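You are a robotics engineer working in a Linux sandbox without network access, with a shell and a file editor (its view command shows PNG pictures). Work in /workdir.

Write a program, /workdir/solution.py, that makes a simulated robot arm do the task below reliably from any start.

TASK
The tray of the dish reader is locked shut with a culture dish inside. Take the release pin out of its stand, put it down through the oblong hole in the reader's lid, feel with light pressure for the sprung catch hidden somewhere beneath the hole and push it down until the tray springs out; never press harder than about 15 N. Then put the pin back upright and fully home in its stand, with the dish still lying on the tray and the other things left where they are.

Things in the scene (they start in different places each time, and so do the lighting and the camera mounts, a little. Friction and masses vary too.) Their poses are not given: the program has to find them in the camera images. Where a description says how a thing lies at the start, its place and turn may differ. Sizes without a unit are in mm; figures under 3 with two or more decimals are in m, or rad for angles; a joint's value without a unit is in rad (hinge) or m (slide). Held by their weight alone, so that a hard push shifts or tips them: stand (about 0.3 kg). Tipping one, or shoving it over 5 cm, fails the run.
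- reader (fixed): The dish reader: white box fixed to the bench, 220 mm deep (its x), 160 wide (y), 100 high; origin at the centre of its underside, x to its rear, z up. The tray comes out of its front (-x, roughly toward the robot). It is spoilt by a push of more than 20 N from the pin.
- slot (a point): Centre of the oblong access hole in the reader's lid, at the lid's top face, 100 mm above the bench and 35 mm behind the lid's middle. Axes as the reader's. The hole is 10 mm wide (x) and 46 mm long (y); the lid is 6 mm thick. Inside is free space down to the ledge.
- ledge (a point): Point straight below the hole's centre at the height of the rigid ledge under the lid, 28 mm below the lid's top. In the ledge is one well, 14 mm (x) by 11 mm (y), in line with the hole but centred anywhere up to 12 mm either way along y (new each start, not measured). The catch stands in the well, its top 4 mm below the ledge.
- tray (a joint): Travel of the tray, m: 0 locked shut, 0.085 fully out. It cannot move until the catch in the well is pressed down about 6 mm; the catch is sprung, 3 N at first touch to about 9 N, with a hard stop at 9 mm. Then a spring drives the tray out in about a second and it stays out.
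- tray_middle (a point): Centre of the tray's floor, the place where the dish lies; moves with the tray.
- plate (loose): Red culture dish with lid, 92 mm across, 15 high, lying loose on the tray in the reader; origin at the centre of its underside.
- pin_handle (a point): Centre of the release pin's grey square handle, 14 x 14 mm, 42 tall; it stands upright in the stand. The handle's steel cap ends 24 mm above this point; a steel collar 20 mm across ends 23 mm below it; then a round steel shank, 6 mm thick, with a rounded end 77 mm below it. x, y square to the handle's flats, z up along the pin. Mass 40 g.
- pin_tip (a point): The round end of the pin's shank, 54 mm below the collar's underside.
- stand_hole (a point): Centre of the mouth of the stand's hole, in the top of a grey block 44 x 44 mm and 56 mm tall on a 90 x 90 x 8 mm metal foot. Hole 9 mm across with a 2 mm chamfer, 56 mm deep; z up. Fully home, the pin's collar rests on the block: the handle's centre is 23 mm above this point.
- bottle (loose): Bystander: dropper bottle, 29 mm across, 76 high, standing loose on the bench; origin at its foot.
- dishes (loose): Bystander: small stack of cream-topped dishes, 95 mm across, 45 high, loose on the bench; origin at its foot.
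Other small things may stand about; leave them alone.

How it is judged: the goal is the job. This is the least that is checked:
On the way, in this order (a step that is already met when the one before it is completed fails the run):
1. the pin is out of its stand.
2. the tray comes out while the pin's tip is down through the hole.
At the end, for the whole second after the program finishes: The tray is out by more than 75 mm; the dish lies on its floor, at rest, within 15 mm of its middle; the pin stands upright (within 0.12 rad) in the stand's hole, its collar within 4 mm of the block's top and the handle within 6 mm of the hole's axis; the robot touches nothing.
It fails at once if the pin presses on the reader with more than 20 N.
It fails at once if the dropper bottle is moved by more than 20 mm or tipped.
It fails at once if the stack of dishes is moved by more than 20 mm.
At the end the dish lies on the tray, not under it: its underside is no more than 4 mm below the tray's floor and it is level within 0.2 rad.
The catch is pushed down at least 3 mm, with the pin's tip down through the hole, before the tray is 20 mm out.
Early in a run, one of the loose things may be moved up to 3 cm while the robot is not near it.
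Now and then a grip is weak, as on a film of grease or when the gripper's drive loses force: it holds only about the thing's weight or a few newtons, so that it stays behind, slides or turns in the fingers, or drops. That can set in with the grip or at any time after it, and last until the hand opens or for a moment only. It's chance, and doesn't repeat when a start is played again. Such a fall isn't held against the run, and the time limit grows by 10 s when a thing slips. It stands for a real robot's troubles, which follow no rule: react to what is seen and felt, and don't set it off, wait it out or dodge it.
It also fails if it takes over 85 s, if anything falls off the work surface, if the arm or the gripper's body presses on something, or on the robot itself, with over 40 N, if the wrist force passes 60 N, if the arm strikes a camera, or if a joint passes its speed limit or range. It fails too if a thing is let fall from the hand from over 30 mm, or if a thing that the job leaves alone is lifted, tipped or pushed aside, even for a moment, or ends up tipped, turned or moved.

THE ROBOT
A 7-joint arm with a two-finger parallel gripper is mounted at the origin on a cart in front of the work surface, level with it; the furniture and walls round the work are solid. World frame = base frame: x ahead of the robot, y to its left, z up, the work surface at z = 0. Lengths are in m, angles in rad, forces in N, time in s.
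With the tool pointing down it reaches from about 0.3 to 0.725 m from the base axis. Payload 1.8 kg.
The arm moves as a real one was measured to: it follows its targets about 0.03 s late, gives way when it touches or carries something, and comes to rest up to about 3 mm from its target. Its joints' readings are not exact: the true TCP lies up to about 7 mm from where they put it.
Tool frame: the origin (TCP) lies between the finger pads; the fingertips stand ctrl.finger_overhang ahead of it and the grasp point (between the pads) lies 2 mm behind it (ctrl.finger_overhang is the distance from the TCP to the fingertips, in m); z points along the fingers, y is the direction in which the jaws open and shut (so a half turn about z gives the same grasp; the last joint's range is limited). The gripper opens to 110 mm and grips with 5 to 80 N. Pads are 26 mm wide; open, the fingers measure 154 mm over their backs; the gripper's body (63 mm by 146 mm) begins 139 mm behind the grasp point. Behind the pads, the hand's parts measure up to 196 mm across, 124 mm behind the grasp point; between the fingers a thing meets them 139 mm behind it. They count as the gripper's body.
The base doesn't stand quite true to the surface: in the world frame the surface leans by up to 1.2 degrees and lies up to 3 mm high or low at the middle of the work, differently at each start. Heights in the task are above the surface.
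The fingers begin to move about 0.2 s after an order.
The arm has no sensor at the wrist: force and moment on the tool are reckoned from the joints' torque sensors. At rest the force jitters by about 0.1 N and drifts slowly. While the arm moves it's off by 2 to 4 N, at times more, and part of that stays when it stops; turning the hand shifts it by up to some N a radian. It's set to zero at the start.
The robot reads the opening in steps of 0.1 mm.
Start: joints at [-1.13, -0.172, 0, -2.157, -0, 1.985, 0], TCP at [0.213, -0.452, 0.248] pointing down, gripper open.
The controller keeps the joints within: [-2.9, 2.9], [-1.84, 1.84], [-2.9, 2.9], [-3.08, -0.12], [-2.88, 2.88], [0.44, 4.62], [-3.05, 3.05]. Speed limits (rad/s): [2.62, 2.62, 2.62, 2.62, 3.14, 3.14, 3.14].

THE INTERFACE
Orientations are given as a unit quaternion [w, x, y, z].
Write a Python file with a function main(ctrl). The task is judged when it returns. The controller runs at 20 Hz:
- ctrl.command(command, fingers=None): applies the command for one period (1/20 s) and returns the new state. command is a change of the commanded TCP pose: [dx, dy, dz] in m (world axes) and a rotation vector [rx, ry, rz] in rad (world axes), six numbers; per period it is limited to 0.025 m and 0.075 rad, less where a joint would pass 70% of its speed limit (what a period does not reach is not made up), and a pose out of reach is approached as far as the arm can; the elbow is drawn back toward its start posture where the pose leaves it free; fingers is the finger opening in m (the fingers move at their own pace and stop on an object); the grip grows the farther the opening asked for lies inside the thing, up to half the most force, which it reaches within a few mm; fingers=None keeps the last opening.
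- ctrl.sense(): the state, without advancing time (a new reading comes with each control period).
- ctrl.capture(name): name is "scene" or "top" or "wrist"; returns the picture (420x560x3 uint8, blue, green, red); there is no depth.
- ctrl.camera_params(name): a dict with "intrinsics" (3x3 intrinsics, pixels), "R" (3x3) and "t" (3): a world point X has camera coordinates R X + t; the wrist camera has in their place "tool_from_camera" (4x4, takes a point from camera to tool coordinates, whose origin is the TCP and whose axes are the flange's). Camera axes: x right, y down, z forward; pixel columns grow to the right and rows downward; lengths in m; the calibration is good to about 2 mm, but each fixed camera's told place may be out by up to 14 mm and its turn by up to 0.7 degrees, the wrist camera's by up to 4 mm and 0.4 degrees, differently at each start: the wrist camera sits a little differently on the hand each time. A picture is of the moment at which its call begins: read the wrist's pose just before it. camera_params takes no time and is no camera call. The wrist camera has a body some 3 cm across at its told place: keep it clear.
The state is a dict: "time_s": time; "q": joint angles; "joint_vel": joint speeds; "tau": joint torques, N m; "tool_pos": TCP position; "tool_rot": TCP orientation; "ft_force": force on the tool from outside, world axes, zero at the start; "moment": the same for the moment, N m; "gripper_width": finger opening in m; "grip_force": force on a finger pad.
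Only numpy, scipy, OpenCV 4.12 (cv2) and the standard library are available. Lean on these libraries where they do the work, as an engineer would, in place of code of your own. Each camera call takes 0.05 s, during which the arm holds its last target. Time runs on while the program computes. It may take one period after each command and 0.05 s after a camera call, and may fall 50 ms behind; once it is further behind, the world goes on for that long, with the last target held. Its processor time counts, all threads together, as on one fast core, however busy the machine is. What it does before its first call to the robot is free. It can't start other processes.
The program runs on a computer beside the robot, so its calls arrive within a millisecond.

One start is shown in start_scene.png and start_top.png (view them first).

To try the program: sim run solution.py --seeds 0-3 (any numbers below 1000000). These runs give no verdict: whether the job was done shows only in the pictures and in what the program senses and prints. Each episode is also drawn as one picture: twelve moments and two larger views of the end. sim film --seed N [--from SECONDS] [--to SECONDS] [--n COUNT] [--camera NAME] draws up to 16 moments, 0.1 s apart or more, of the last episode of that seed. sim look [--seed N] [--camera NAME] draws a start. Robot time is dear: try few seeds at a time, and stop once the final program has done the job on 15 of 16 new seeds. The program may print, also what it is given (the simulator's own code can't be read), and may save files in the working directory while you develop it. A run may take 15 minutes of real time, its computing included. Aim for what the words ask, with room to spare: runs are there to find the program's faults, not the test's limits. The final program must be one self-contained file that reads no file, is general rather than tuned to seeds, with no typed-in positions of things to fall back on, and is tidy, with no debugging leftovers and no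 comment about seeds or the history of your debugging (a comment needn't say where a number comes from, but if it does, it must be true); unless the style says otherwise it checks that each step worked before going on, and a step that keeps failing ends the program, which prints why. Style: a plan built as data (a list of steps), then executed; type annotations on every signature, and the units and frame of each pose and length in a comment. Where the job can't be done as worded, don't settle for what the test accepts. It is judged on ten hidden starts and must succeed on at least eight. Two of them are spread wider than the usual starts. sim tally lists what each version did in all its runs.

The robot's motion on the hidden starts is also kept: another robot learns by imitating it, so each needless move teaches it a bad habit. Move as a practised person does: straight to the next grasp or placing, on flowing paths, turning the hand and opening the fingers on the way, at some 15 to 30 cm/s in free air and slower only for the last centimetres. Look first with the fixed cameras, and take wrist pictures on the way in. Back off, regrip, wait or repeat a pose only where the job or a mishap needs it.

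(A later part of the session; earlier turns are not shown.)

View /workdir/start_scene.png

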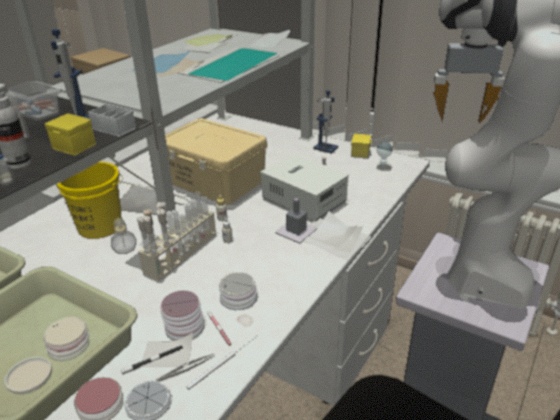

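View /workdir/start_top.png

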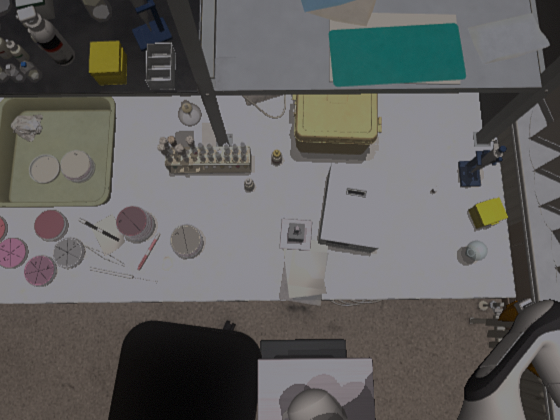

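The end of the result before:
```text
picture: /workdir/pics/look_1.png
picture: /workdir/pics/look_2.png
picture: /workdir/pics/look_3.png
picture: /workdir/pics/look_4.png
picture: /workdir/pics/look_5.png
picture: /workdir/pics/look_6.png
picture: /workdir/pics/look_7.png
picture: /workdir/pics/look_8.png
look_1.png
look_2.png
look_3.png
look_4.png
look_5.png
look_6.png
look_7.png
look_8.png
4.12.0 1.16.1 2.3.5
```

```bash
cd /workdir; python3 -c "
import cv2,numpy as np
ims=[cv2.imread(f'pics/look_{i}.png') for i in range(1,9)]
print([i.shape for i in ims])
cv2.imwrite('m.png',np.vstack([np.hstack(ims[0:3]),np.hstack(ims[3:6])]))
"
```

View /workdir/m.png

View /workdir/pics/look_7.png

```text
[(420, 560, 3), (420, 560, 3), (420, 560, 3), (420, 560, 3), (420, 560, 3), (420, 560, 3), (420, 560, 3), (420, 560, 3)]
```

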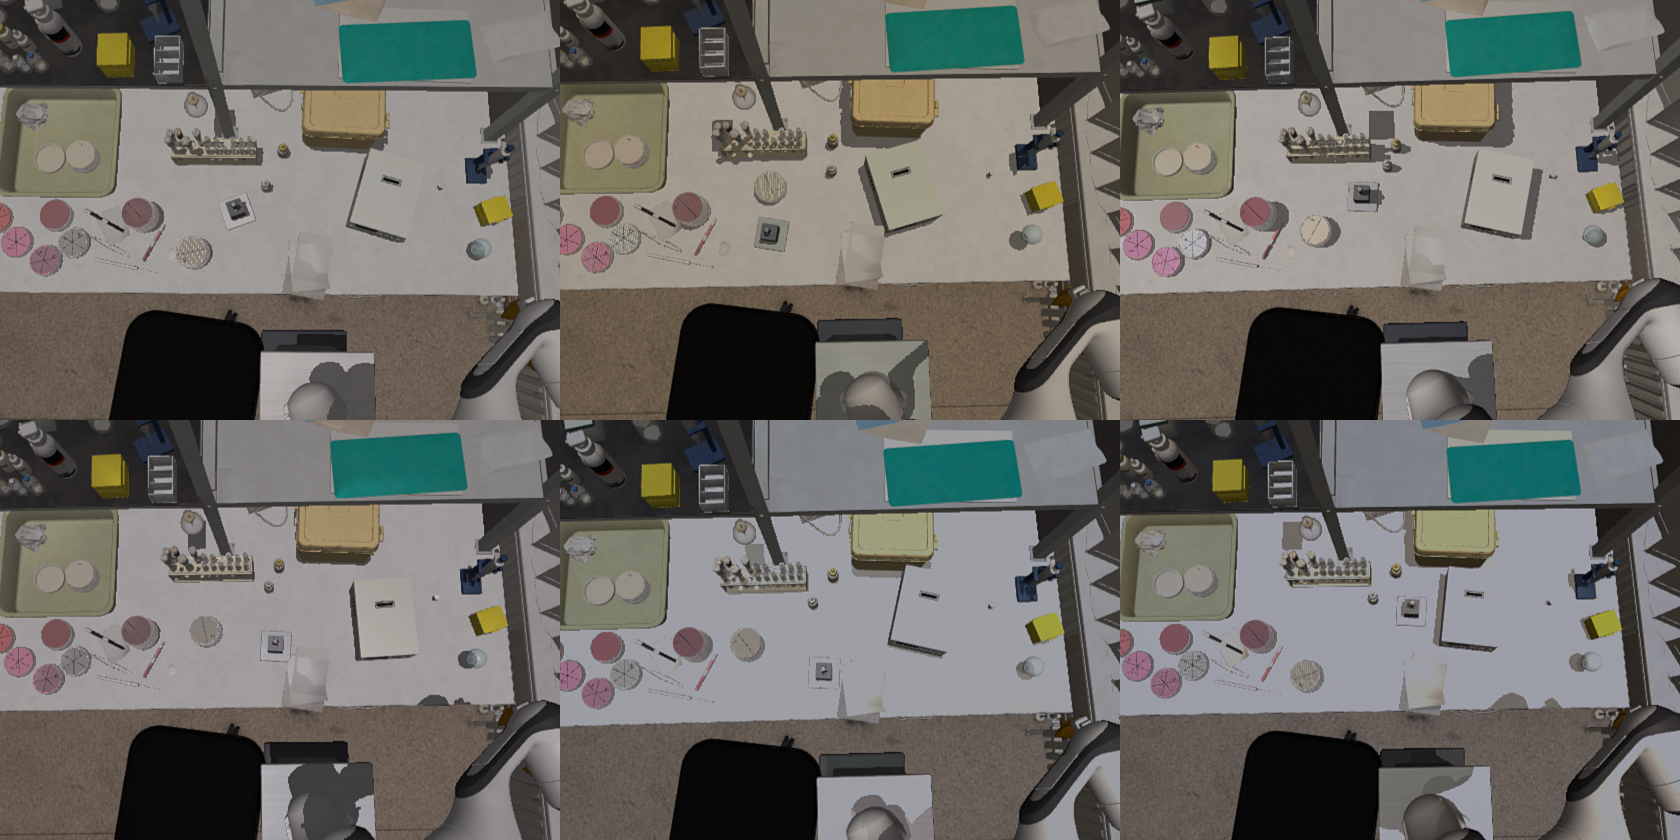

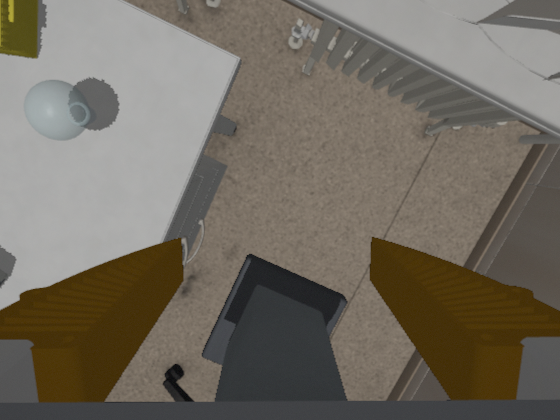

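```bash
cd /workdir; mkdir -p d; cat > cap.py <<'E'
import numpy as np, cv2, pickle, os, glob
def main(ctrl):
    d={'state':ctrl.sense(),'fo':ctrl.finger_overhang}
    for n in ('top','scene','wrist'):
        d[n]=ctrl.capture(n); d[n+'_p']=ctrl.camera_params(n)
    import hashlib
    h=hashlib.md5(d['top'].tobytes()).hexdigest()[:6]
    pickle.dump(d,open(f'd/start_{h}.pkl','wb'))
    print(h)
    for k in d:
        if k not in('top','scene','wrist'): print(k,d[k])
E
time sim run cap.py --seeds 0-1; ls d
```

```text
seed 0: ran (1.45 s)
  peaks (forces smoothed over 0.04 s; joint_speed as a share of its limit): {'wrist_N': 0.05, 'joint_speed': 0.0}
  printed:
    5f150d
    state {'time_s': 0.0, 'q': array([-1.13001885e+00, -1.72417608e-01,  5.20502280e-05, -2.15892874e+00,
           -2.04209926e-05,  1.98441834e+00,  3.55363950e-05]), 'joint_vel': array([-6.11492437e-04, -3.24038694e-04, -4.90532958e-04, -4.08297185e-05,
            3.65919748e-04,  8.07444607e-04,  7.31589159e-05]), 'tau': array([-1.82347938e-01, -2.70632655e+01, -2.47720273e-01,  2.61280400e+01,
            7.17071885e-01,  3.04806523e+00, -1.38252242e-02]), 'tool_pos': array([ 0.21290364, -0.45127921,  0.24738249]), 'tool_rot': array([-5.48562766e-04,  8.44589506e-01, -5.35413365e-01, -8.91186897e-04]), 'ft_force': array([0., 0., 0.]), 'moment': array([-0.00191429, -0.00123824, -0.0028794 ]), 'grip_force': 0.0, 'gripper_width': 0.110538}
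    fo 0.017
    top_p {'intrinsics': array([[472.6287158 ,   0.        , 278.41348254],
           [  0.        , 472.6287158 , 211.20378546],
           [  0.        ,   0.        ,   1.        ]]), 'R': array([[-0.00310287, -0.99995128, -0.00937049],
           [-0.98342025,  0.00475033, -0.18127894],
           [ 0.18131462,  0.00865265, -0.98338708]]), 't': array([0.11174351, 0.54890759, 1.30568919])}
    scene_p {'intrinsics': array([[524.85125822,   0.        , 273.16530182],
           [  0.        , 524.85125822, 212.841867  ],
           [  0.        ,   0.        ,   1.        ]]), 'R': array([[-0.86666404, -0.49821416, -0.02600182],
           [-0.25624   ,  0.48924841, -0.83365284],
           [ 0.428059  , -0.71583423, -0.5516764 ]]), 't': array([0.47103469, 0.15633833, 1.32700573])}
    wrist_p {'intrinsics': array([[389.48246737,   0.        , 277.08518371],
           [  0.        , 389.48246737, 219.19883069],
           [  0.        ,   0.        ,   1.        ]]), 'tool_from_camera': array([[-8.05167436e-04, -9.79833273e-01, -1.99815187e-01,
             6.55807190e-02],
           [ 9.99999658e-01, -7.51035762e-04, -3.46707036e-04,
             1.47538151e-03],
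           [ 1.89646739e-04, -1.99815398e-01,  9.79833542e-01,
            -2.03262567e-01],
           [ 0.00000000e+00,  0.00000000e+00,  0.00000000e+00,
             1.00000000e+00]])}
seed 1: ran (1.45 s)
  peaks (forces smoothed over 0.04 s; joint_speed as a share of its limit): {'wrist_N': 0.05, 'joint_speed': 0.0}
  printed:
    a078a9
    state {'time_s': 0.0, 'q': array([-1.12999601e+00, -1.72394301e-01,  4.50481473e-05, -2.15895126e+00,
            2.93597109e-06,  1.98448008e+00, -9.46949624e-06]), 'joint_vel': array([-5.44074685e-04,  3.84052465e-05,  7.89348657e-04,  3.57748825e-04,
            4.70767760e-04,  2.17115616e-04,  9.75587156e-05]), 'tau': array([ 3.53199876e-01, -2.71201338e+01,  4.00910477e-01,  2.61780036e+01,
            8.06037275e-01,  3.06049278e+00, -1.39783725e-02]), 'tool_pos': array([ 0.21292052, -0.45128143,  0.24736562]), 'tool_rot': array([-5.53852036e-04,  8.44603310e-01, -5.35391605e-01, -8.78415565e-04]), 'ft_force': array([0., 0., 0.]), 'moment': array([ 0.00284142, -0.00650105,  0.0019234 ]), 'grip_force': 0.0, 'gripper_width': 0.110538}
    fo 0.017
    top_p {'intrinsics': array([[472.6287158 ,   0.        , 278.41348254],
           [  0.        , 472.6287158 , 211.20378546],
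           [  0.        ,   0.        ,   1.        ]]), 'R': array([[-1.88047928e-02, -9.99823166e-01, -1.26242355e-04],
           [-9.89714277e-01,  1.86325729e-02, -1.41839617e-01],
           [ 1.41816887e-01, -2.54232075e-03, -9.89889644e-01]]), 't': array([0.11316504, 0.50524933, 1.3160369 ])}
    scene_p {'intrinsics': array([[524.85125822,   0.        , 273.16530182],
           [  0.        , 524.85125822, 212.841867  ],
           [  0.        ,   0.        ,   1.        ]]), 'R': array([[-0.84477261, -0.53506928,  0.00775332],
           [-0.29922139,  0.46030243, -0.83581591],
           [ 0.44365054, -0.70839434, -0.54895505]]), 't': array([0.53017402, 0.17223727, 1.31994255])}
    wrist_p {'intrinsics': array([[389.48246737,   0.        , 277.08518371],
           [  0.        , 389.48246737, 219.19883069],
           [  0.        ,   0.        ,   1.        ]]), 'tool_from_camera': array([[-8.05167436e-04, -9.79833273e-01, -1.99815187e-01,
             6.55811394e-02],
           [ 9.99999658e-01, -7.51035762e-04, -3.46707036e-04,
             1.47130657e-03],
           [ 1.89646739e-04, -1.99815398e-01,  9.79833542e-01,
            -2.03262523e-01],
           [ 0.00000000e+00,  0.00000000e+00,  0.00000000e+00,
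             1.00000000e+00]])}
2 run
start_5f150d.pkl
start_a078a9.pkl

real	0m3.192s
user	0m0.024s
sys	0m0.004s
```

```bash
cd /workdir; mkdir -p lk; for s in $(seq 0 47); do for c in top scene; do p=$(sim look --seed $s --camera $c | cut -d' ' -f2); mv $p lk/${c}_$s.png; done; done; python3 -c "
import cv2,numpy as np
ims=[cv2.resize(cv2.imread(f'lk/top_{i}.png')[110:300,170:460],None,fx=1.6,fy=1.6,interpolation=cv2.INTER_CUBIC) for i in range(0,24)]
cv2.imwrite('m.png',np.vstack([np.hstack(ims[i:i+4]) for i in range(0,24,4)]))
ims=[cv2.resize(cv2.imread(f'lk/scene_{i}.png')[120:310,170:420],None,fx=2.5,fy=2.5,interpolation=cv2.INTER_CUBIC) for i in range(0,6)]
cv2.imwrite('m2.png',np.vstack([np.hstack(ims[i:i+3]) for i in range(0,6,3)]))
"
```

View /workdir/m.png

View /workdir/m2.png

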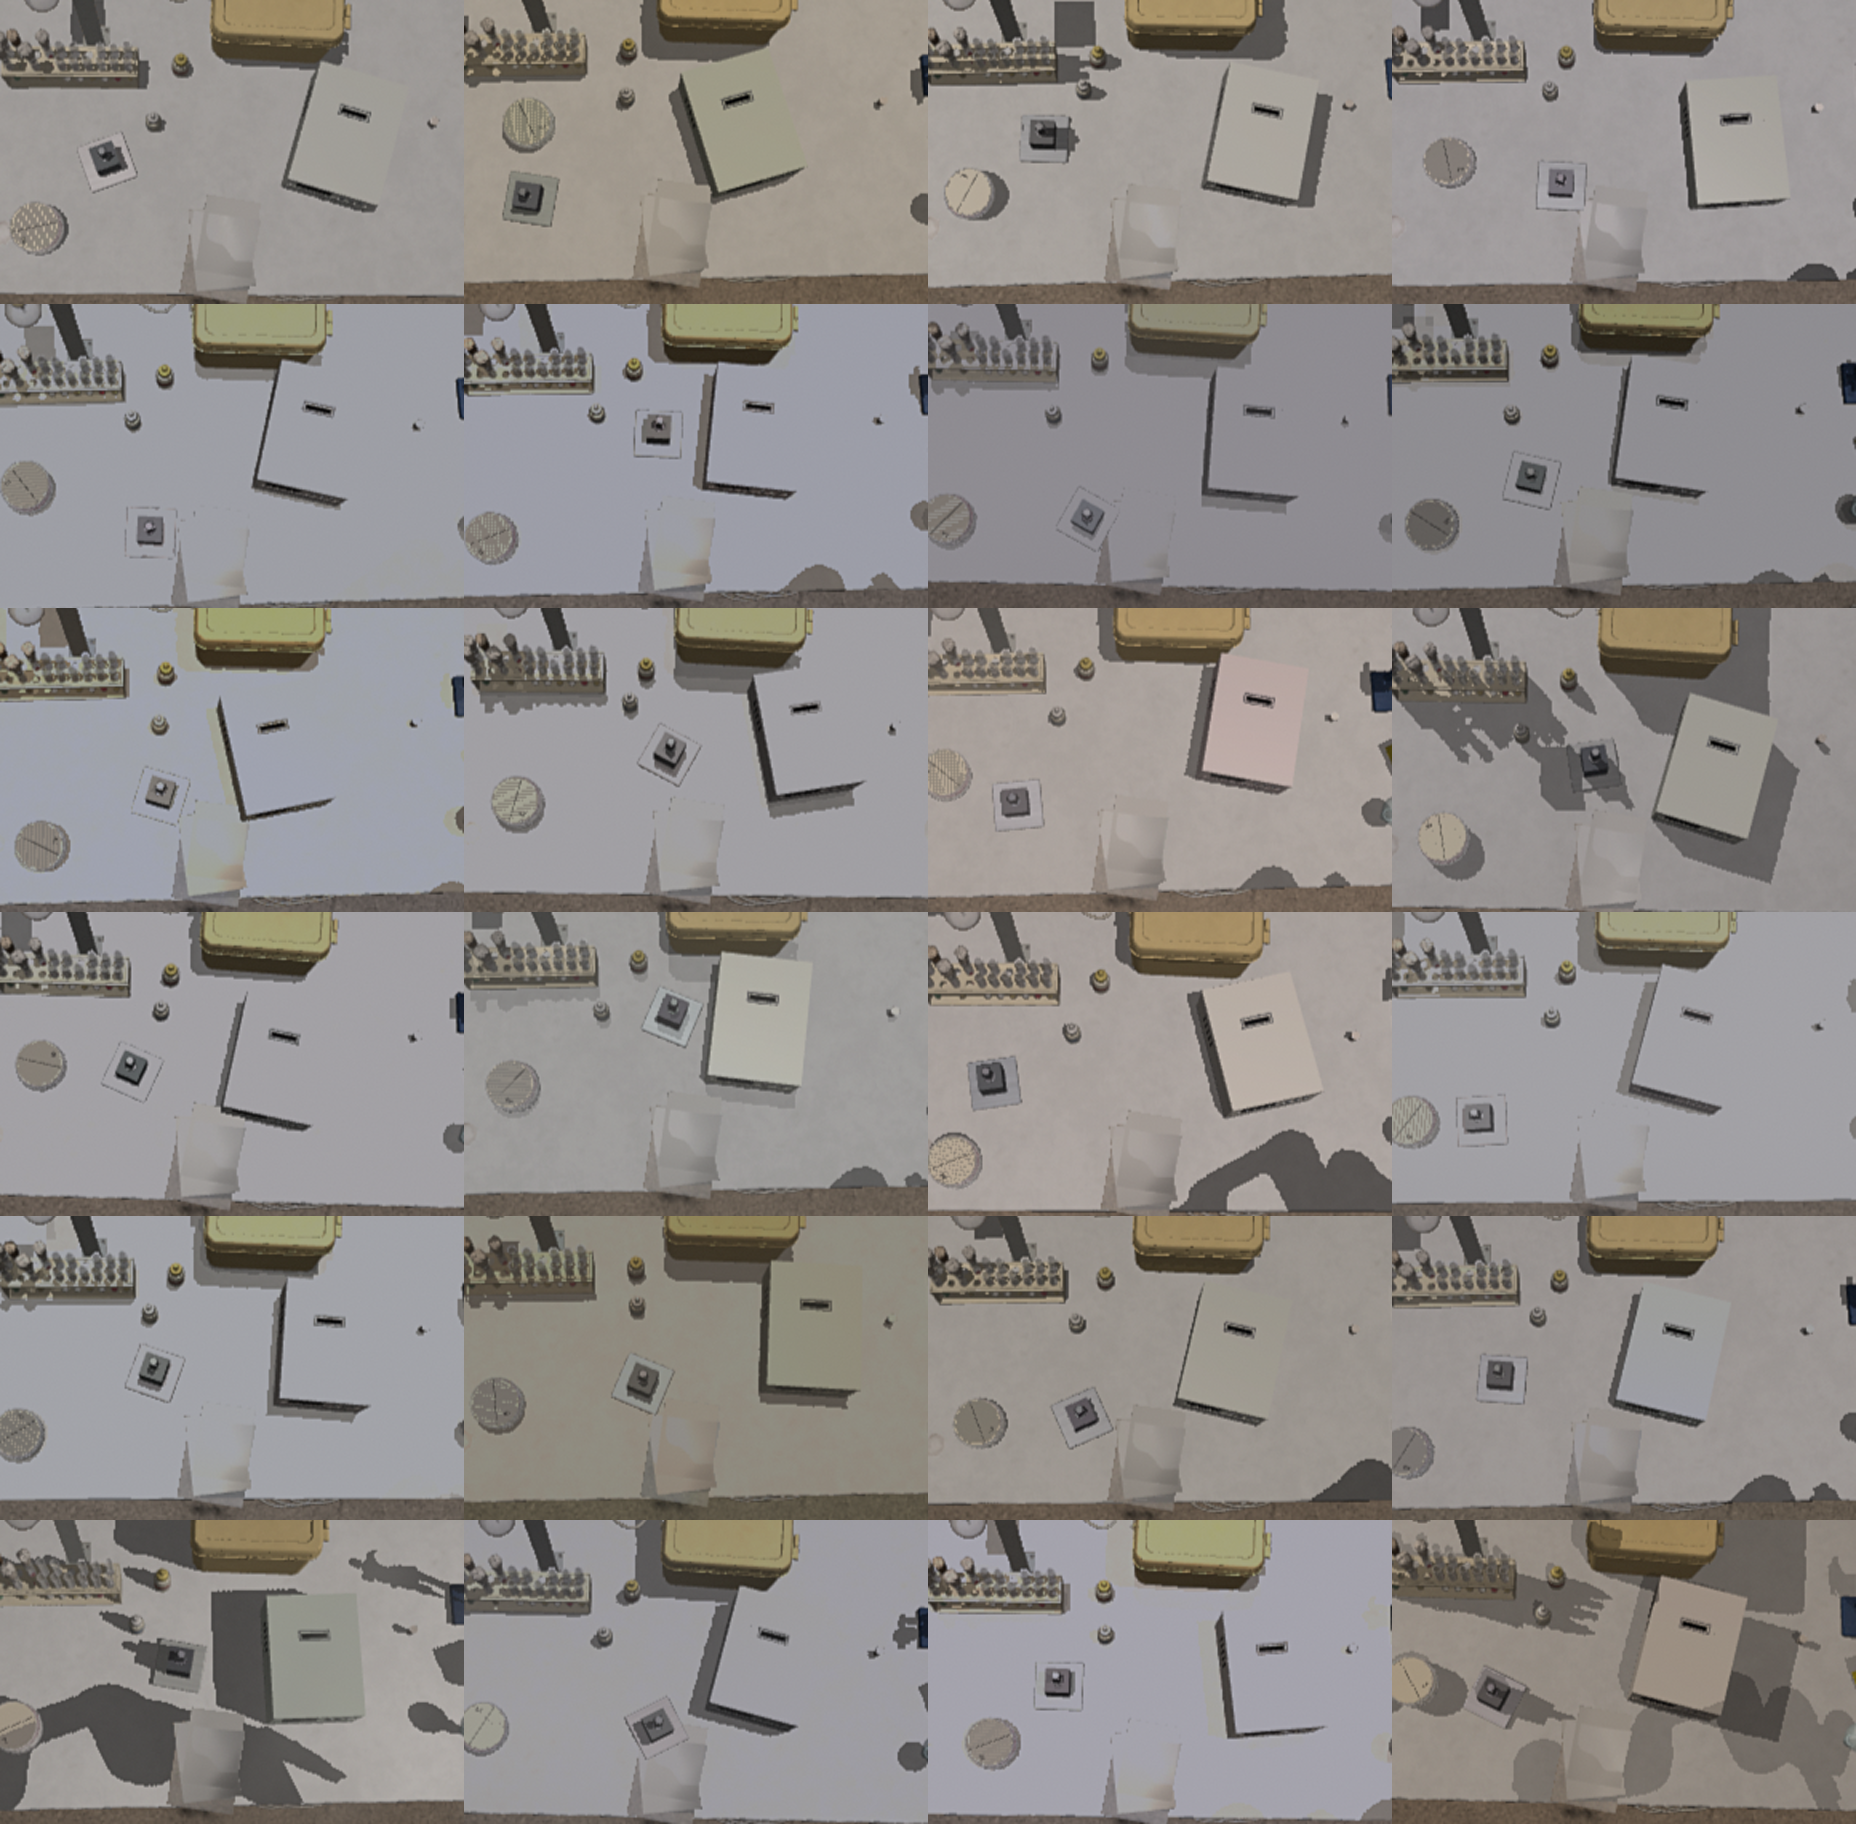

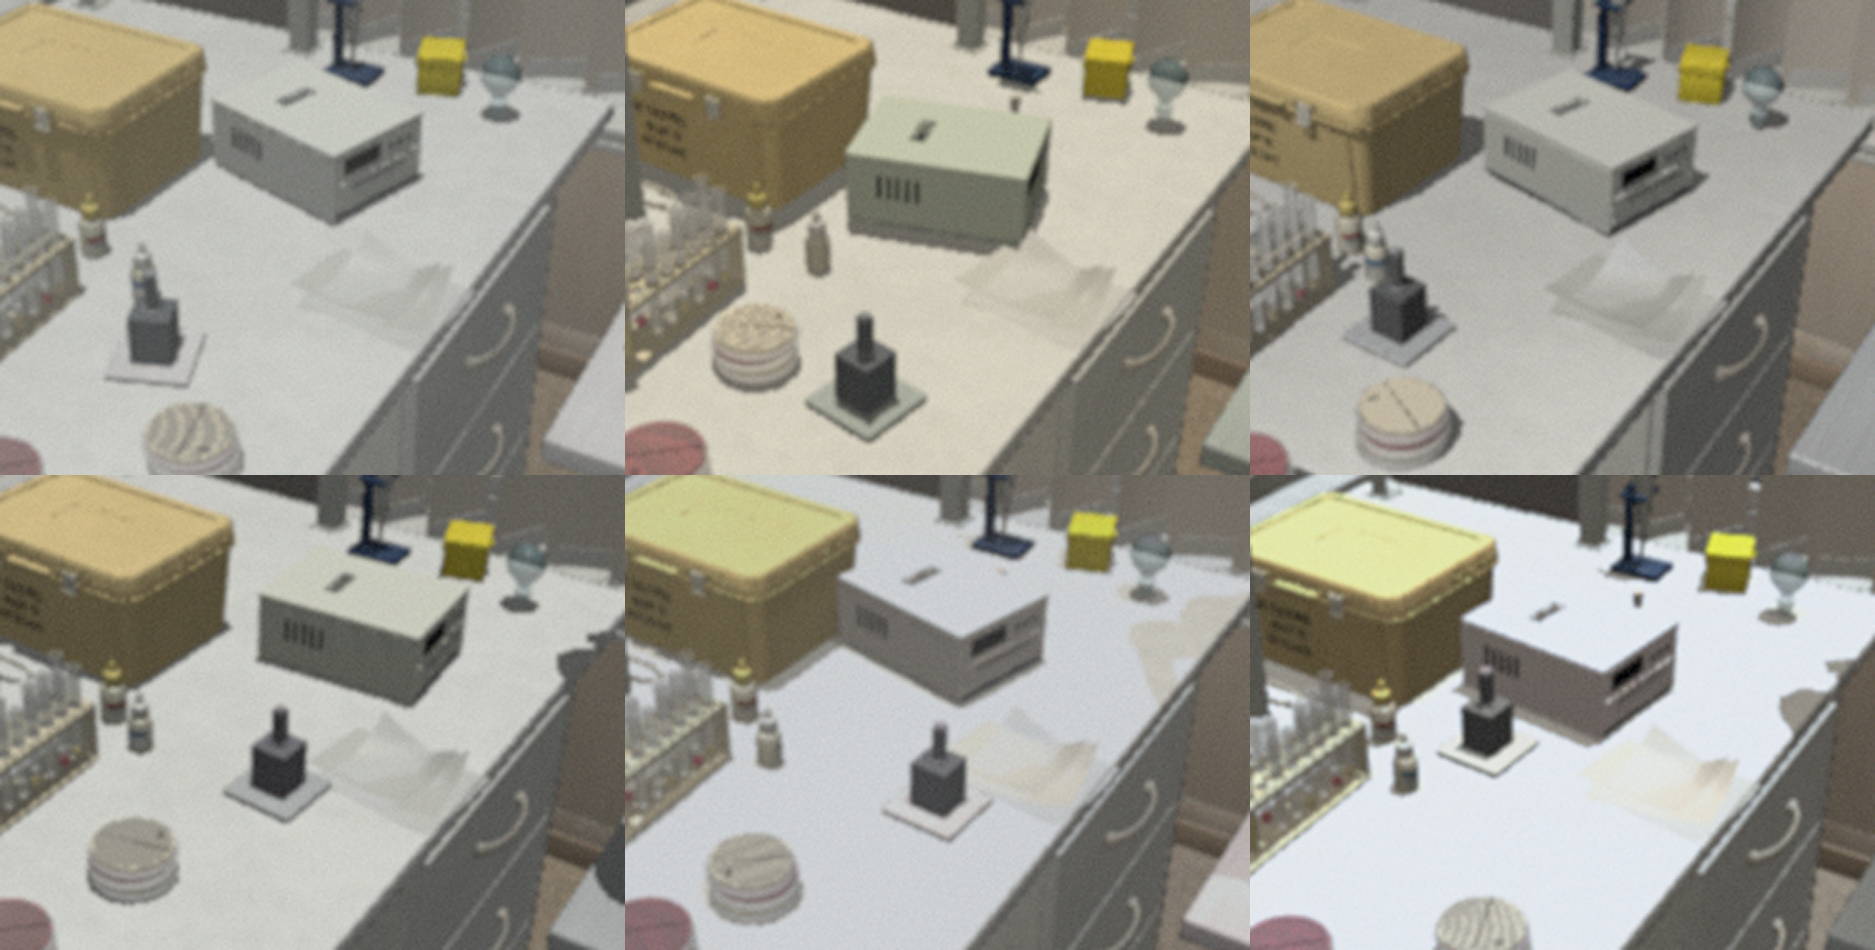

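```bash
cd /workdir; cat > coarse.py <<'E'
import numpy as np, cv2, pickle, time
def project(P,X):
    c=X@P['R'].T+P['t']; u=c@P['intrinsics'].T
    return u[...,:2]/u[...,2:]
X0,X1,Y0,Y1=0.28,0.80,-0.45,0.45
RES=0.0025
def rect(img,P,z):
    g=cv2.cvtColor(img,cv2.COLOR_BGR2GRAY).astype(np.float32)
    M=np.array([[RES,0,X0],[0,RES,Y0],[0,0,z]])
    H=P['intrinsics']@(P['R']@M+np.outer(P['t'],[0,0,1]))
    return np.log(cv2.warpPerspective(g,H,(int((X1-X0)/RES),int((Y1-Y0)/RES)),flags=cv2.INTER_LINEAR|cv2.WARP_INVERSE_MAP,borderMode=cv2.BORDER_REPLICATE)+10)
def box(n,yaw,sx,sy):
    a=np.arange(-n,n+1)*RES; x,y=np.meshgrid(a,a)
    u=x*np.cos(yaw)+y*np.sin(yaw); v=-x*np.sin(yaw)+y*np.cos(yaw)
    return (np.clip((sx/2-abs(u))/RES+.5,0,1)*np.clip((sy/2-abs(v))/RES+.5,0,1)).astype(np.float32)
def match(im,ts):
    n=ts[0].shape[0]//2
    im=cv2.copyMakeBorder(im,n,n,n,n,cv2.BORDER_REPLICATE)
    return np.array([cv2.matchTemplate(im,t,cv2.TM_CCOEFF_NORMED) for t in ts])
def peak(S):
    m=S.max(0); j,i=np.unravel_index(m.argmax(),m.shape); k=S[:,j,i].argmax()
    m2=m.copy(); cv2.circle(m2,(i,j),16,-1,-1)
    return X0+i*RES,Y0+j*RES,k,m[j,i],m2.max()
def slot(img,P):
    ya=np.radians(np.arange(-48,49,6))
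    x,y,k,s,s2=peak(match(rect(img,P,.1),[-box(18,a,.010,.046)-.4*box(18,a,.020,.056) for a in ya]))
    return x,y,ya[k],s,s2
def stand(img,P):
    ya=np.radians(np.arange(-45,45,10))
    x,y,k,s,s2=peak(match(rect(img,P,.05),[-box(17,a,.047,.047)+.6*box(17,0,.014,.014) for a in ya]))
    return x,y,ya[k],s,s2
if __name__=='__main__':
    P=pickle.load(open('d/start_5f150d.pkl','rb'))['top_p']
    for s in range(48):
        im=cv2.imread(f'lk/top_{s}.png'); t=time.time()
        print(s,np.round(slot(im,P),3),np.round(stand(im,P),3),round(time.time()-t,3))
E
python3 coarse.py
```

```text
0 [ 0.625 -0.205 -0.314  0.921  0.759] [0.552 0.227 0.262 0.804 0.678] 0.043
1 [ 0.65  -0.065  0.314  0.924  0.712] [ 0.465 -0.4   -0.611  0.858  0.788] 0.033
2 [ 0.63  -0.18  -0.209  0.915  0.768] [ 0.598  0.215 -0.087  0.706  0.587] 0.034
3 [ 0.615 -0.185  0.     0.939  0.726] [ 0.468 -0.422  0.087  0.849  0.749] 0.032
4 [ 0.64  -0.145 -0.209  0.908  0.741] [ 0.438 -0.415  0.436  0.78   0.777] 0.034
5 [ 0.645 -0.102 -0.105  0.905  0.764] [ 0.458 -0.398  0.087  0.854  0.74 ] 0.031
6 [ 0.638 -0.165 -0.105  0.966  0.744] [ 0.438 -0.402  0.611  0.826  0.772] 0.034
7 [ 0.653 -0.078 -0.209  0.926  0.78 ] [ 0.47  -0.392  0.087  0.851  0.797] 0.033
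8 [ 0.618 -0.062  0.209  0.933  0.729] [ 0.458 -0.413  0.436  0.785  0.726] 0.035
9 [ 0.65  -0.185  0.105  0.905  0.68 ] [ 0.428 -0.43  -0.785  0.793  0.741] 0.031
10 [ 0.665 -0.165 -0.209  0.919  0.73 ] [ 0.473 -0.378 -0.087  0.872  0.869] 0.035
11 [ 0.582 -0.162 -0.314  0.921  0.789] [0.56  0.06  0.087 0.699 0.642] 0.038
12 [ 0.608 -0.083 -0.209  0.919  0.765] [ 0.432 -0.39   0.262  0.866  0.789] 0.04
13 [ 0.675 -0.11  -0.105  0.969  0.702] [ 0.66   0.047 -0.436  0.844  0.784] 0.033
14 [ 0.635 -0.162  0.209  0.93   0.702] [ 0.448 -0.413 -0.262  0.875  0.805] 0.039
15 [ 0.645 -0.12  -0.314  0.95   0.745] [ 0.452 -0.42   0.087  0.824  0.745] 0.033
16 [ 0.64  -0.162 -0.105  0.92   0.732] [ 0.45  -0.413  0.436  0.813  0.759] 0.042
17 [ 0.67  -0.202  0.     0.974  0.672] [ 0.535  0.102 -0.436  0.8    0.778] 0.032
18 [ 0.625 -0.13  -0.209  0.924  0.772] [0.483 0.145 0.436 0.829 0.809] 0.035
19 [ 0.622 -0.088 -0.314  0.928  0.776] [ 0.552  0.227 -0.087  0.873  0.872] 0.033
20 [ 0.622 -0.135  0.     0.961  0.841] [ 0.485 -0.338 -0.262  0.744  0.695] 0.034
21 [ 0.622 -0.125 -0.314  0.941  0.731] [ 0.415 -0.375 -0.087  0.844  0.774] 0.031
22 [ 0.6   -0.188  0.105  0.921  0.701] [ 0.548  0.188 -0.087  0.762  0.76 ] 0.034
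23 [ 0.64  -0.115 -0.314  0.911  0.696] [ 0.528  0.238 -0.436  0.773  0.629] 0.032
24 [ 0.63  -0.172  0.     0.9    0.741] [ 0.445 -0.43   0.611  0.706  0.677] 0.034
25 [ 0.608 -0.202 -0.105  0.955  0.643] [ 0.428  0.185 -0.087  0.716  0.711] 0.032
26 [ 0.625 -0.17   0.105  0.96   0.726] [0.545 0.22  0.436 0.816 0.788] 0.035
27 [ 0.645 -0.158 -0.105  0.912  0.72 ] [ 0.445 -0.372  0.611  0.828  0.76 ] 0.032
28 [ 0.655 -0.08  -0.209  0.929  0.691] [ 0.445 -0.392  0.611  0.819  0.762] 0.034
29 [ 0.585 -0.153 -0.209  0.917  0.761] [ 0.435 -0.413  0.087  0.859  0.825] 0.032
30 [ 0.62  -0.16   0.     0.929  0.789] [ 0.445 -0.378 -0.611  0.794  0.704] 0.032
31 [ 0.655 -0.195  0.     0.937  0.721] [ 0.435 -0.388  0.611  0.826  0.744] 0.03
32 [ 0.605 -0.128 -0.105  0.911  0.778] [ 0.45  -0.395  0.087  0.838  0.78 ] 0.033
33 [ 0.602 -0.153 -0.105  0.889  0.765] [ 0.405  0.197 -0.436  0.809  0.689] 0.031
34 [ 0.62  -0.088  0.105  0.972  0.742] [ 0.473 -0.408  0.262  0.84   0.811] 0.034
35 [ 0.615 -0.14   0.209  0.971  0.689] [ 0.45  -0.422 -0.611  0.807  0.788] 0.032
36 [ 0.582 -0.178 -0.105  0.938  0.712] [ 0.398 -0.42   0.611  0.831  0.804] 0.034
37 [ 0.625 -0.125  0.105  0.898  0.792] [ 0.522  0.107 -0.262  0.786  0.781] 0.033
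38 [ 0.582 -0.192  0.     0.96   0.786] [0.43  0.077 0.087 0.785 0.748] 0.035
39 [ 0.645 -0.155 -0.105  0.925  0.777] [ 0.44   0.155 -0.262  0.853  0.613] 0.031
40 [ 0.598 -0.158 -0.419  0.958  0.715] [ 0.355 -0.422  0.611  0.777  0.764] 0.035
41 [ 0.633 -0.1    0.209  0.959  0.711] [ 0.42  -0.415  0.436  0.853  0.794] 0.032
42 [ 0.61  -0.15   0.     0.975  0.682] [ 0.373 -0.398 -0.785  0.847  0.78 ] 0.034
43 [ 0.65  -0.202  0.209  0.93   0.679] [ 0.475 -0.41  -0.087  0.857  0.768] 0.032
44 [ 0.608 -0.18   0.314  0.904  0.652] [ 0.41  -0.41   0.087  0.714  0.685] 0.034
45 [ 0.622 -0.128  0.209  0.911  0.789] [0.41  0.232 0.262 0.727 0.64 ] 0.031
46 [ 0.673 -0.215  0.105  0.92   0.775] [ 0.48  -0.422 -0.087  0.824  0.765] 0.034
47 [ 0.663 -0.13  -0.209  0.908  0.765] [0.518 0.227 0.087 0.778 0.686] 0.031
```

```bash
cd /workdir; python3 -c "
import cv2,numpy as np
cv2.imwrite('m.png',np.hstack([cv2.resize(cv2.imread(f'lk/{c}_0.png'),None,fx=1.75,fy=1.75,interpolation=cv2.INTER_CUBIC) for c in ('top','scene')]))"
cat > ex1.py <<'E'
import numpy as np, cv2, pickle, sys
from scipy.spatial.transform import Rotation as Rot
E
sed -n '2,/^if __name__/p' coarse.py | head -n -1 >> ex1.py
cat >> ex1.py <<'E'
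def R_of(s): q=s['tool_rot']; return Rot.from_quat([q[1],q[2],q[3],q[0]])
def down(yaw): return Rot.from_euler('z',yaw)*Rot.from_euler('x',np.pi)
def main(ctrl):
    log=[];pics=[]
    P=ctrl.camera_params('top'); im=ctrl.capture('top')
    sl=slot(im,P); st=stand(im,P); print(sl,st)
    s=ctrl.sense(); C={'p':s['tool_pos'].copy(),'R':R_of(s)}
    def pic():
        s=ctrl.sense(); pics.append((s,ctrl.capture('wrist')))
    def go(p,yaw,T,f=None,every=0):
        p0,R0=C['p'],C['R']; rv=(down(yaw)*R0.inv()).as_rotvec(); n=int(T*20)
        for i in range(1,n+1):
            u=i/n; u=u**3*(10-15*u+6*u*u)
            pn=p0+(np.array(p)-p0)*u; Rn=Rot.from_rotvec(rv*u)*R0
            s=ctrl.command(np.r_[pn-C['p'],(Rn*C['R'].inv()).as_rotvec()],f); C['p'],C['R']=pn,Rn
            log.append((s,pn,Rn.as_quat()))
            if every and i%every==0: pic()
    ya=sl[2]-np.pi/2
    go([sl[0]-.01,sl[1],.2],ya,2.5,.04,every=10); go(C['p'],ya,.5); pic()
    go([sl[0]-.01,sl[1],.14],ya,1); go(C['p'],ya,.5); pic()
    go([sl[0]-.01,sl[1],.2],ya,1)
    ya=st[2]-np.pi/2
    go([st[0],st[1],.2],ya,2.5); go(C['p'],ya,.5); pic()
    go([st[0],st[1],.14],ya,1); go(C['p'],ya,.5); pic()
    pickle.dump((log,pics,ctrl.camera_params('wrist')),open('d/ex1.pkl','wb'))
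E
sim run ex1.py --seeds 0; python3 -c "
import pickle,cv2,numpy as np
log,pics,W=pickle.load(open('d/ex1.pkl','rb'))
np.set_printoptions(precision=2,suppress=True,linewidth=200)
for s,p,q in log[::3]: print(round(s['time_s'],2),(p*1e3),(s['tool_pos']-p)*1e3,s['ft_force'],s['gripper_width'])
print([s['time_s'] for s,_ in pics])
cv2.imwrite('m2.png',np.vstack([np.hstack([p[1] for p in pics[i:i+3]]) for i in (0,3,6)]))
"
```

View /workdir/m.png

View /workdir/m2.png

```text
seed 0: ran (11.8 s)
  peaks (forces smoothed over 0.04 s; joint_speed as a share of its limit): {'wrist_N': 4.27, 'joint_speed': 0.44}
  printed:
    (np.float64(0.625), np.float64(-0.20500000000000002), np.float64(-0.3141592653589793), np.float32(0.921176), np.float32(0.75872135)) (np.float64(0.5525), np.float64(0.22749999999999998), np.float64(0.2617993877991494), np.float32(0.8040666), np.float32(0.6778278))
seed 0 drawn, picture: /workdir/pics/film_3_0.png
1 run
0.1 [ 212.95 -451.28  247.39] [-0.06 -0.02 -0.01] [-0.01 -0.05 -0.02] 0.110538
0.25 [ 214.74 -450.19  247.17] [-1.46 -0.93  0.23] [-0.74 -0.66 -0.37] 0.110538
0.4 [ 221.76 -445.88  246.35] [-3.35 -2.59  0.83] [-2.19 -2.27  0.66] 0.064998
0.55 [ 236.21 -437.03  244.64] [-4.07 -3.45  0.66] [-2.73 -1.4  -0.84] 0.041124
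0.75 [ 258.89 -423.14  241.97] [-7.83 -5.68  1.19] [-3.38 -0.93 -0.95] 0.04002
0.9 [ 289.52 -404.37  238.36] [-6.39 -4.01  1.69] [-0.87 -0.06 -1.3 ] 0.04002
1.05 [ 326.9  -381.48  233.95] [-7.69 -3.44  1.59] [-1.27 -0.75 -1.18] 0.04002
1.25 [ 369.16 -355.59  228.97] [-10.71  -5.71   0.9 ] [-3.59 -4.04  0.38] 0.04002
1.4 [ 413.96 -328.15  223.69] [-9.68 -4.95  1.86] [-0.05  0.67 -1.27] 0.04002
1.55 [ 458.76 -300.71  218.41] [-6.11 -0.37  0.18] [ 0.41 -0.3  -1.41] 0.04002
1.75 [ 501.01 -274.82  213.43] [-2.31 -0.84 -0.63] [ 1.45 -0.29 -2.88] 0.04002
1.9 [ 538.39 -251.93  209.03] [-8.83 -6.    1.56] [ 0.54 -4.   -0.25] 0.04002
2.05 [ 569.02 -233.16  205.42] [-2.11  1.25 -0.95] [ 3.38 -0.41 -1.76] 0.04002
2.2 [ 591.71 -219.27  202.74] [-2.48 -1.56 -0.63] [ 0.8  -1.1  -1.01] 0.04002
2.4 [ 606.15 -210.42  201.04] [-2.94 -2.13  0.66] [-0.2  -2.47 -2.21] 0.04002
2.55 [ 613.18 -206.11  200.21] [ 0.95  0.97 -0.39] [ 2.89 -2.18 -0.92] 0.04002
2.7 [ 614.97 -205.02  200.  ] [ 1.   -0.83 -0.55] [ 2.63 -1.81 -1.38] 0.04002
2.9 [ 615. -205.  200.] [ 0.93 -1.63 -0.4 ] [ 3.02 -1.76 -1.31] 0.04002
3.05 [ 615. -205.  200.] [ 1.02 -1.35 -0.74] [ 3.72 -1.5  -1.33] 0.04002
3.2 [ 615. -205.  200.] [ 0.96 -1.68 -0.53] [ 3.73 -1.9  -1.4 ] 0.04002
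3.4 [ 615.   -205.    199.93] [ 0.98 -1.43 -0.47] [ 3.5  -1.87 -1.13] 0.04002
3.55 [ 615.   -205.    196.52] [ 0.5  -1.61  2.22] [ 3.07 -1.29 -0.21] 0.04002
3.7 [ 615.   -205.    185.89] [-0.61 -1.05  5.23] [ 2.58 -1.41  0.71] 0.04002
3.85 [ 615. -205.  170.] [-0.32 -1.07  3.71] [ 1.8  -2.81  1.45] 0.04002
4.0 [ 615.   -205.    154.11] [-0.18 -1.3   2.44] [ 1.31 -0.34  1.08] 0.04002
4.15 [ 615.   -205.    143.48] [-0.12 -1.21  1.11] [ 2.85 -0.29  0.5 ] 0.04002
4.3 [ 615.   -205.    140.07] [ 0.07 -1.29 -0.11] [ 3.93 -1.18 -0.41] 0.04002
4.45 [ 615. -205.  140.] [ 0.19 -1.3  -0.18] [ 3.46 -1.31 -0.43] 0.04002
4.6 [ 615. -205.  140.] [ 0.18 -1.29 -0.28] [ 3.44 -1.4  -0.12] 0.04002
4.75 [ 615. -205.  140.] [ 0.19 -1.32 -0.18] [ 3.28 -1.51 -0.09] 0.04002
4.95 [ 615.   -205.    140.07] [ 0.19 -1.24 -0.29] [ 3.26 -1.29 -0.44] 0.04002
5.1 [ 615.   -205.    143.48] [ 0.66 -1.51 -2.36] [ 2.44 -1.57 -1.54] 0.04002
5.25 [ 615.   -205.    154.11] [ 1.54 -1.77 -4.42] [ 2.05 -2.98 -3.05] 0.04002
5.4 [ 615. -205.  170.] [ 1.38 -1.75 -3.4 ] [ 2.9  -1.63 -2.86] 0.04002
5.55 [ 615.   -205.    185.89] [ 1.15 -1.66 -2.08] [ 3.03 -1.36 -2.08] 0.04002
5.7 [ 615.   -205.    196.52] [ 1.08 -1.63 -0.69] [ 2.75 -2.77 -2.95] 0.04002
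5.85 [ 615.   -205.    199.93] [ 0.99 -1.58  0.37] [ 2.97 -1.03 -2.44] 0.04002
6.0 [ 614.96 -204.74  200.  ] [ 0.95 -1.82  0.27] [ 3.25 -1.34 -2.8 ] 0.04002
6.15 [ 614.47 -201.3   200.  ] [ 1.8  -3.42  0.07] [ 3.4  -1.97 -2.28] 0.04002
6.3 [ 613.02 -191.26  200.  ] [ 1.69 -4.87 -0.31] [ 3.19 -2.82 -1.72] 0.04002
6.45 [ 610.35 -172.81  200.  ] [ 1.84 -6.33  0.71] [ 2.64 -3.33 -0.43] 0.04002
6.6 [ 606.4  -145.47  200.  ] [ 2.22 -7.39  0.53] [ 2.72 -4.39 -0.28] 0.04002
6.75 [ 601.26 -109.91  200.  ] [ 2.61 -8.16  0.58] [ 1.57 -2.97 -0.72] 0.04002
6.9 [595.16 -67.71 200.  ] [ 2.58 -8.32  0.84] [ 2.17 -3.38  2.48] 0.04002
7.05 [588.42 -21.05 200.  ] [ 2.41 -8.47  0.72] [ 1.18 -3.07 -0.35] 0.04002
7.2 [581.41  27.45 200.  ] [ 2.09 -8.11  0.62] [ 2.6  -0.17 -1.45] 0.04002
7.35 [574.53  75.03 200.  ] [ 1.63 -7.22  0.52] [ 1.54 -2.48 -0.73] 0.04002
7.5 [568.18 118.99 200.  ] [ 0.65 -5.92  0.66] [2.55 0.05 0.48] 0.04002
7.65 [562.69 156.97 200.  ] [-0.94 -5.08  0.75] [ 1.42 -1.41 -0.7 ] 0.04002
7.8 [558.33 187.17 200.  ] [ 0.15 -3.48  0.14] [ 0.79 -0.52 -0.87] 0.04002
7.95 [555.23 208.6  200.  ] [ 0.17 -2.31 -0.22] [-0.18 -0.92 -1.05] 0.04002
8.1 [553.39 221.31 200.  ] [-0.13 -0.77  0.28] [ 1.44  0.61 -0.57] 0.04002
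8.25 [552.62 226.65 200.  ] [ 0.02 -0.27  0.14] [-0.35 -1.46  0.15] 0.04002
8.4 [552.5 227.5 200. ] [ 0.46 -0.83  0.12] [-0.88 -1.26  0.48] 0.04002
8.55 [552.5 227.5 200. ] [ 0.81 -1.48  0.01] [-0.5  -0.54  0.41] 0.04002
8.7 [552.5 227.5 200. ] [ 0.91 -1.55 -0.12] [-0.63 -0.6   0.37] 0.04002
8.85 [552.5 227.5 200. ] [ 1.01 -1.55 -0.17] [-0.5  -0.49  0.35] 0.04002
9.05 [552.5  227.5  199.49] [ 1.01 -1.42  0.25] [-0.86 -0.86  0.25] 0.04002
9.2 [552.5  227.5  193.79] [ 0.27 -1.86  3.9 ] [-0.03 -0.78  2.54] 0.04002
9.35 [552.5  227.5  180.95] [-0.15 -1.75  4.96] [1.97 0.62 1.26] 0.04002
9.5 [552.5  227.5  164.41] [-0.22 -1.42  3.4 ] [ 1.26  0.19 -0.99] 0.04002
9.65 [552.5  227.5  149.78] [-0.23 -1.07  2.32] [-0.74 -1.65  0.84] 0.04002
9.8 [552.5 227.5 141.6] [-0.1  -0.95  0.64] [ 0.33 -1.31  0.5 ] 0.04002
9.95 [552.5 227.5 140. ] [ 0.2  -1.16  0.06] [ 0.24 -1.3   2.46] 0.04002
10.1 [552.5 227.5 140. ] [ 0.36 -1.41 -0.01] [-0.05 -0.86  2.44] 0.04002
10.25 [552.5 227.5 140. ] [ 0.48 -1.66 -0.11] [ 0.14 -0.89  1.94] 0.04002
10.4 [552.5 227.5 140. ] [ 0.47 -1.59 -0.21] [ 0.22 -0.9   1.95] 0.04002
[0.55, 1.1, 1.65, 2.2, 2.75, 3.3, 4.85, 8.9, 10.45]
```

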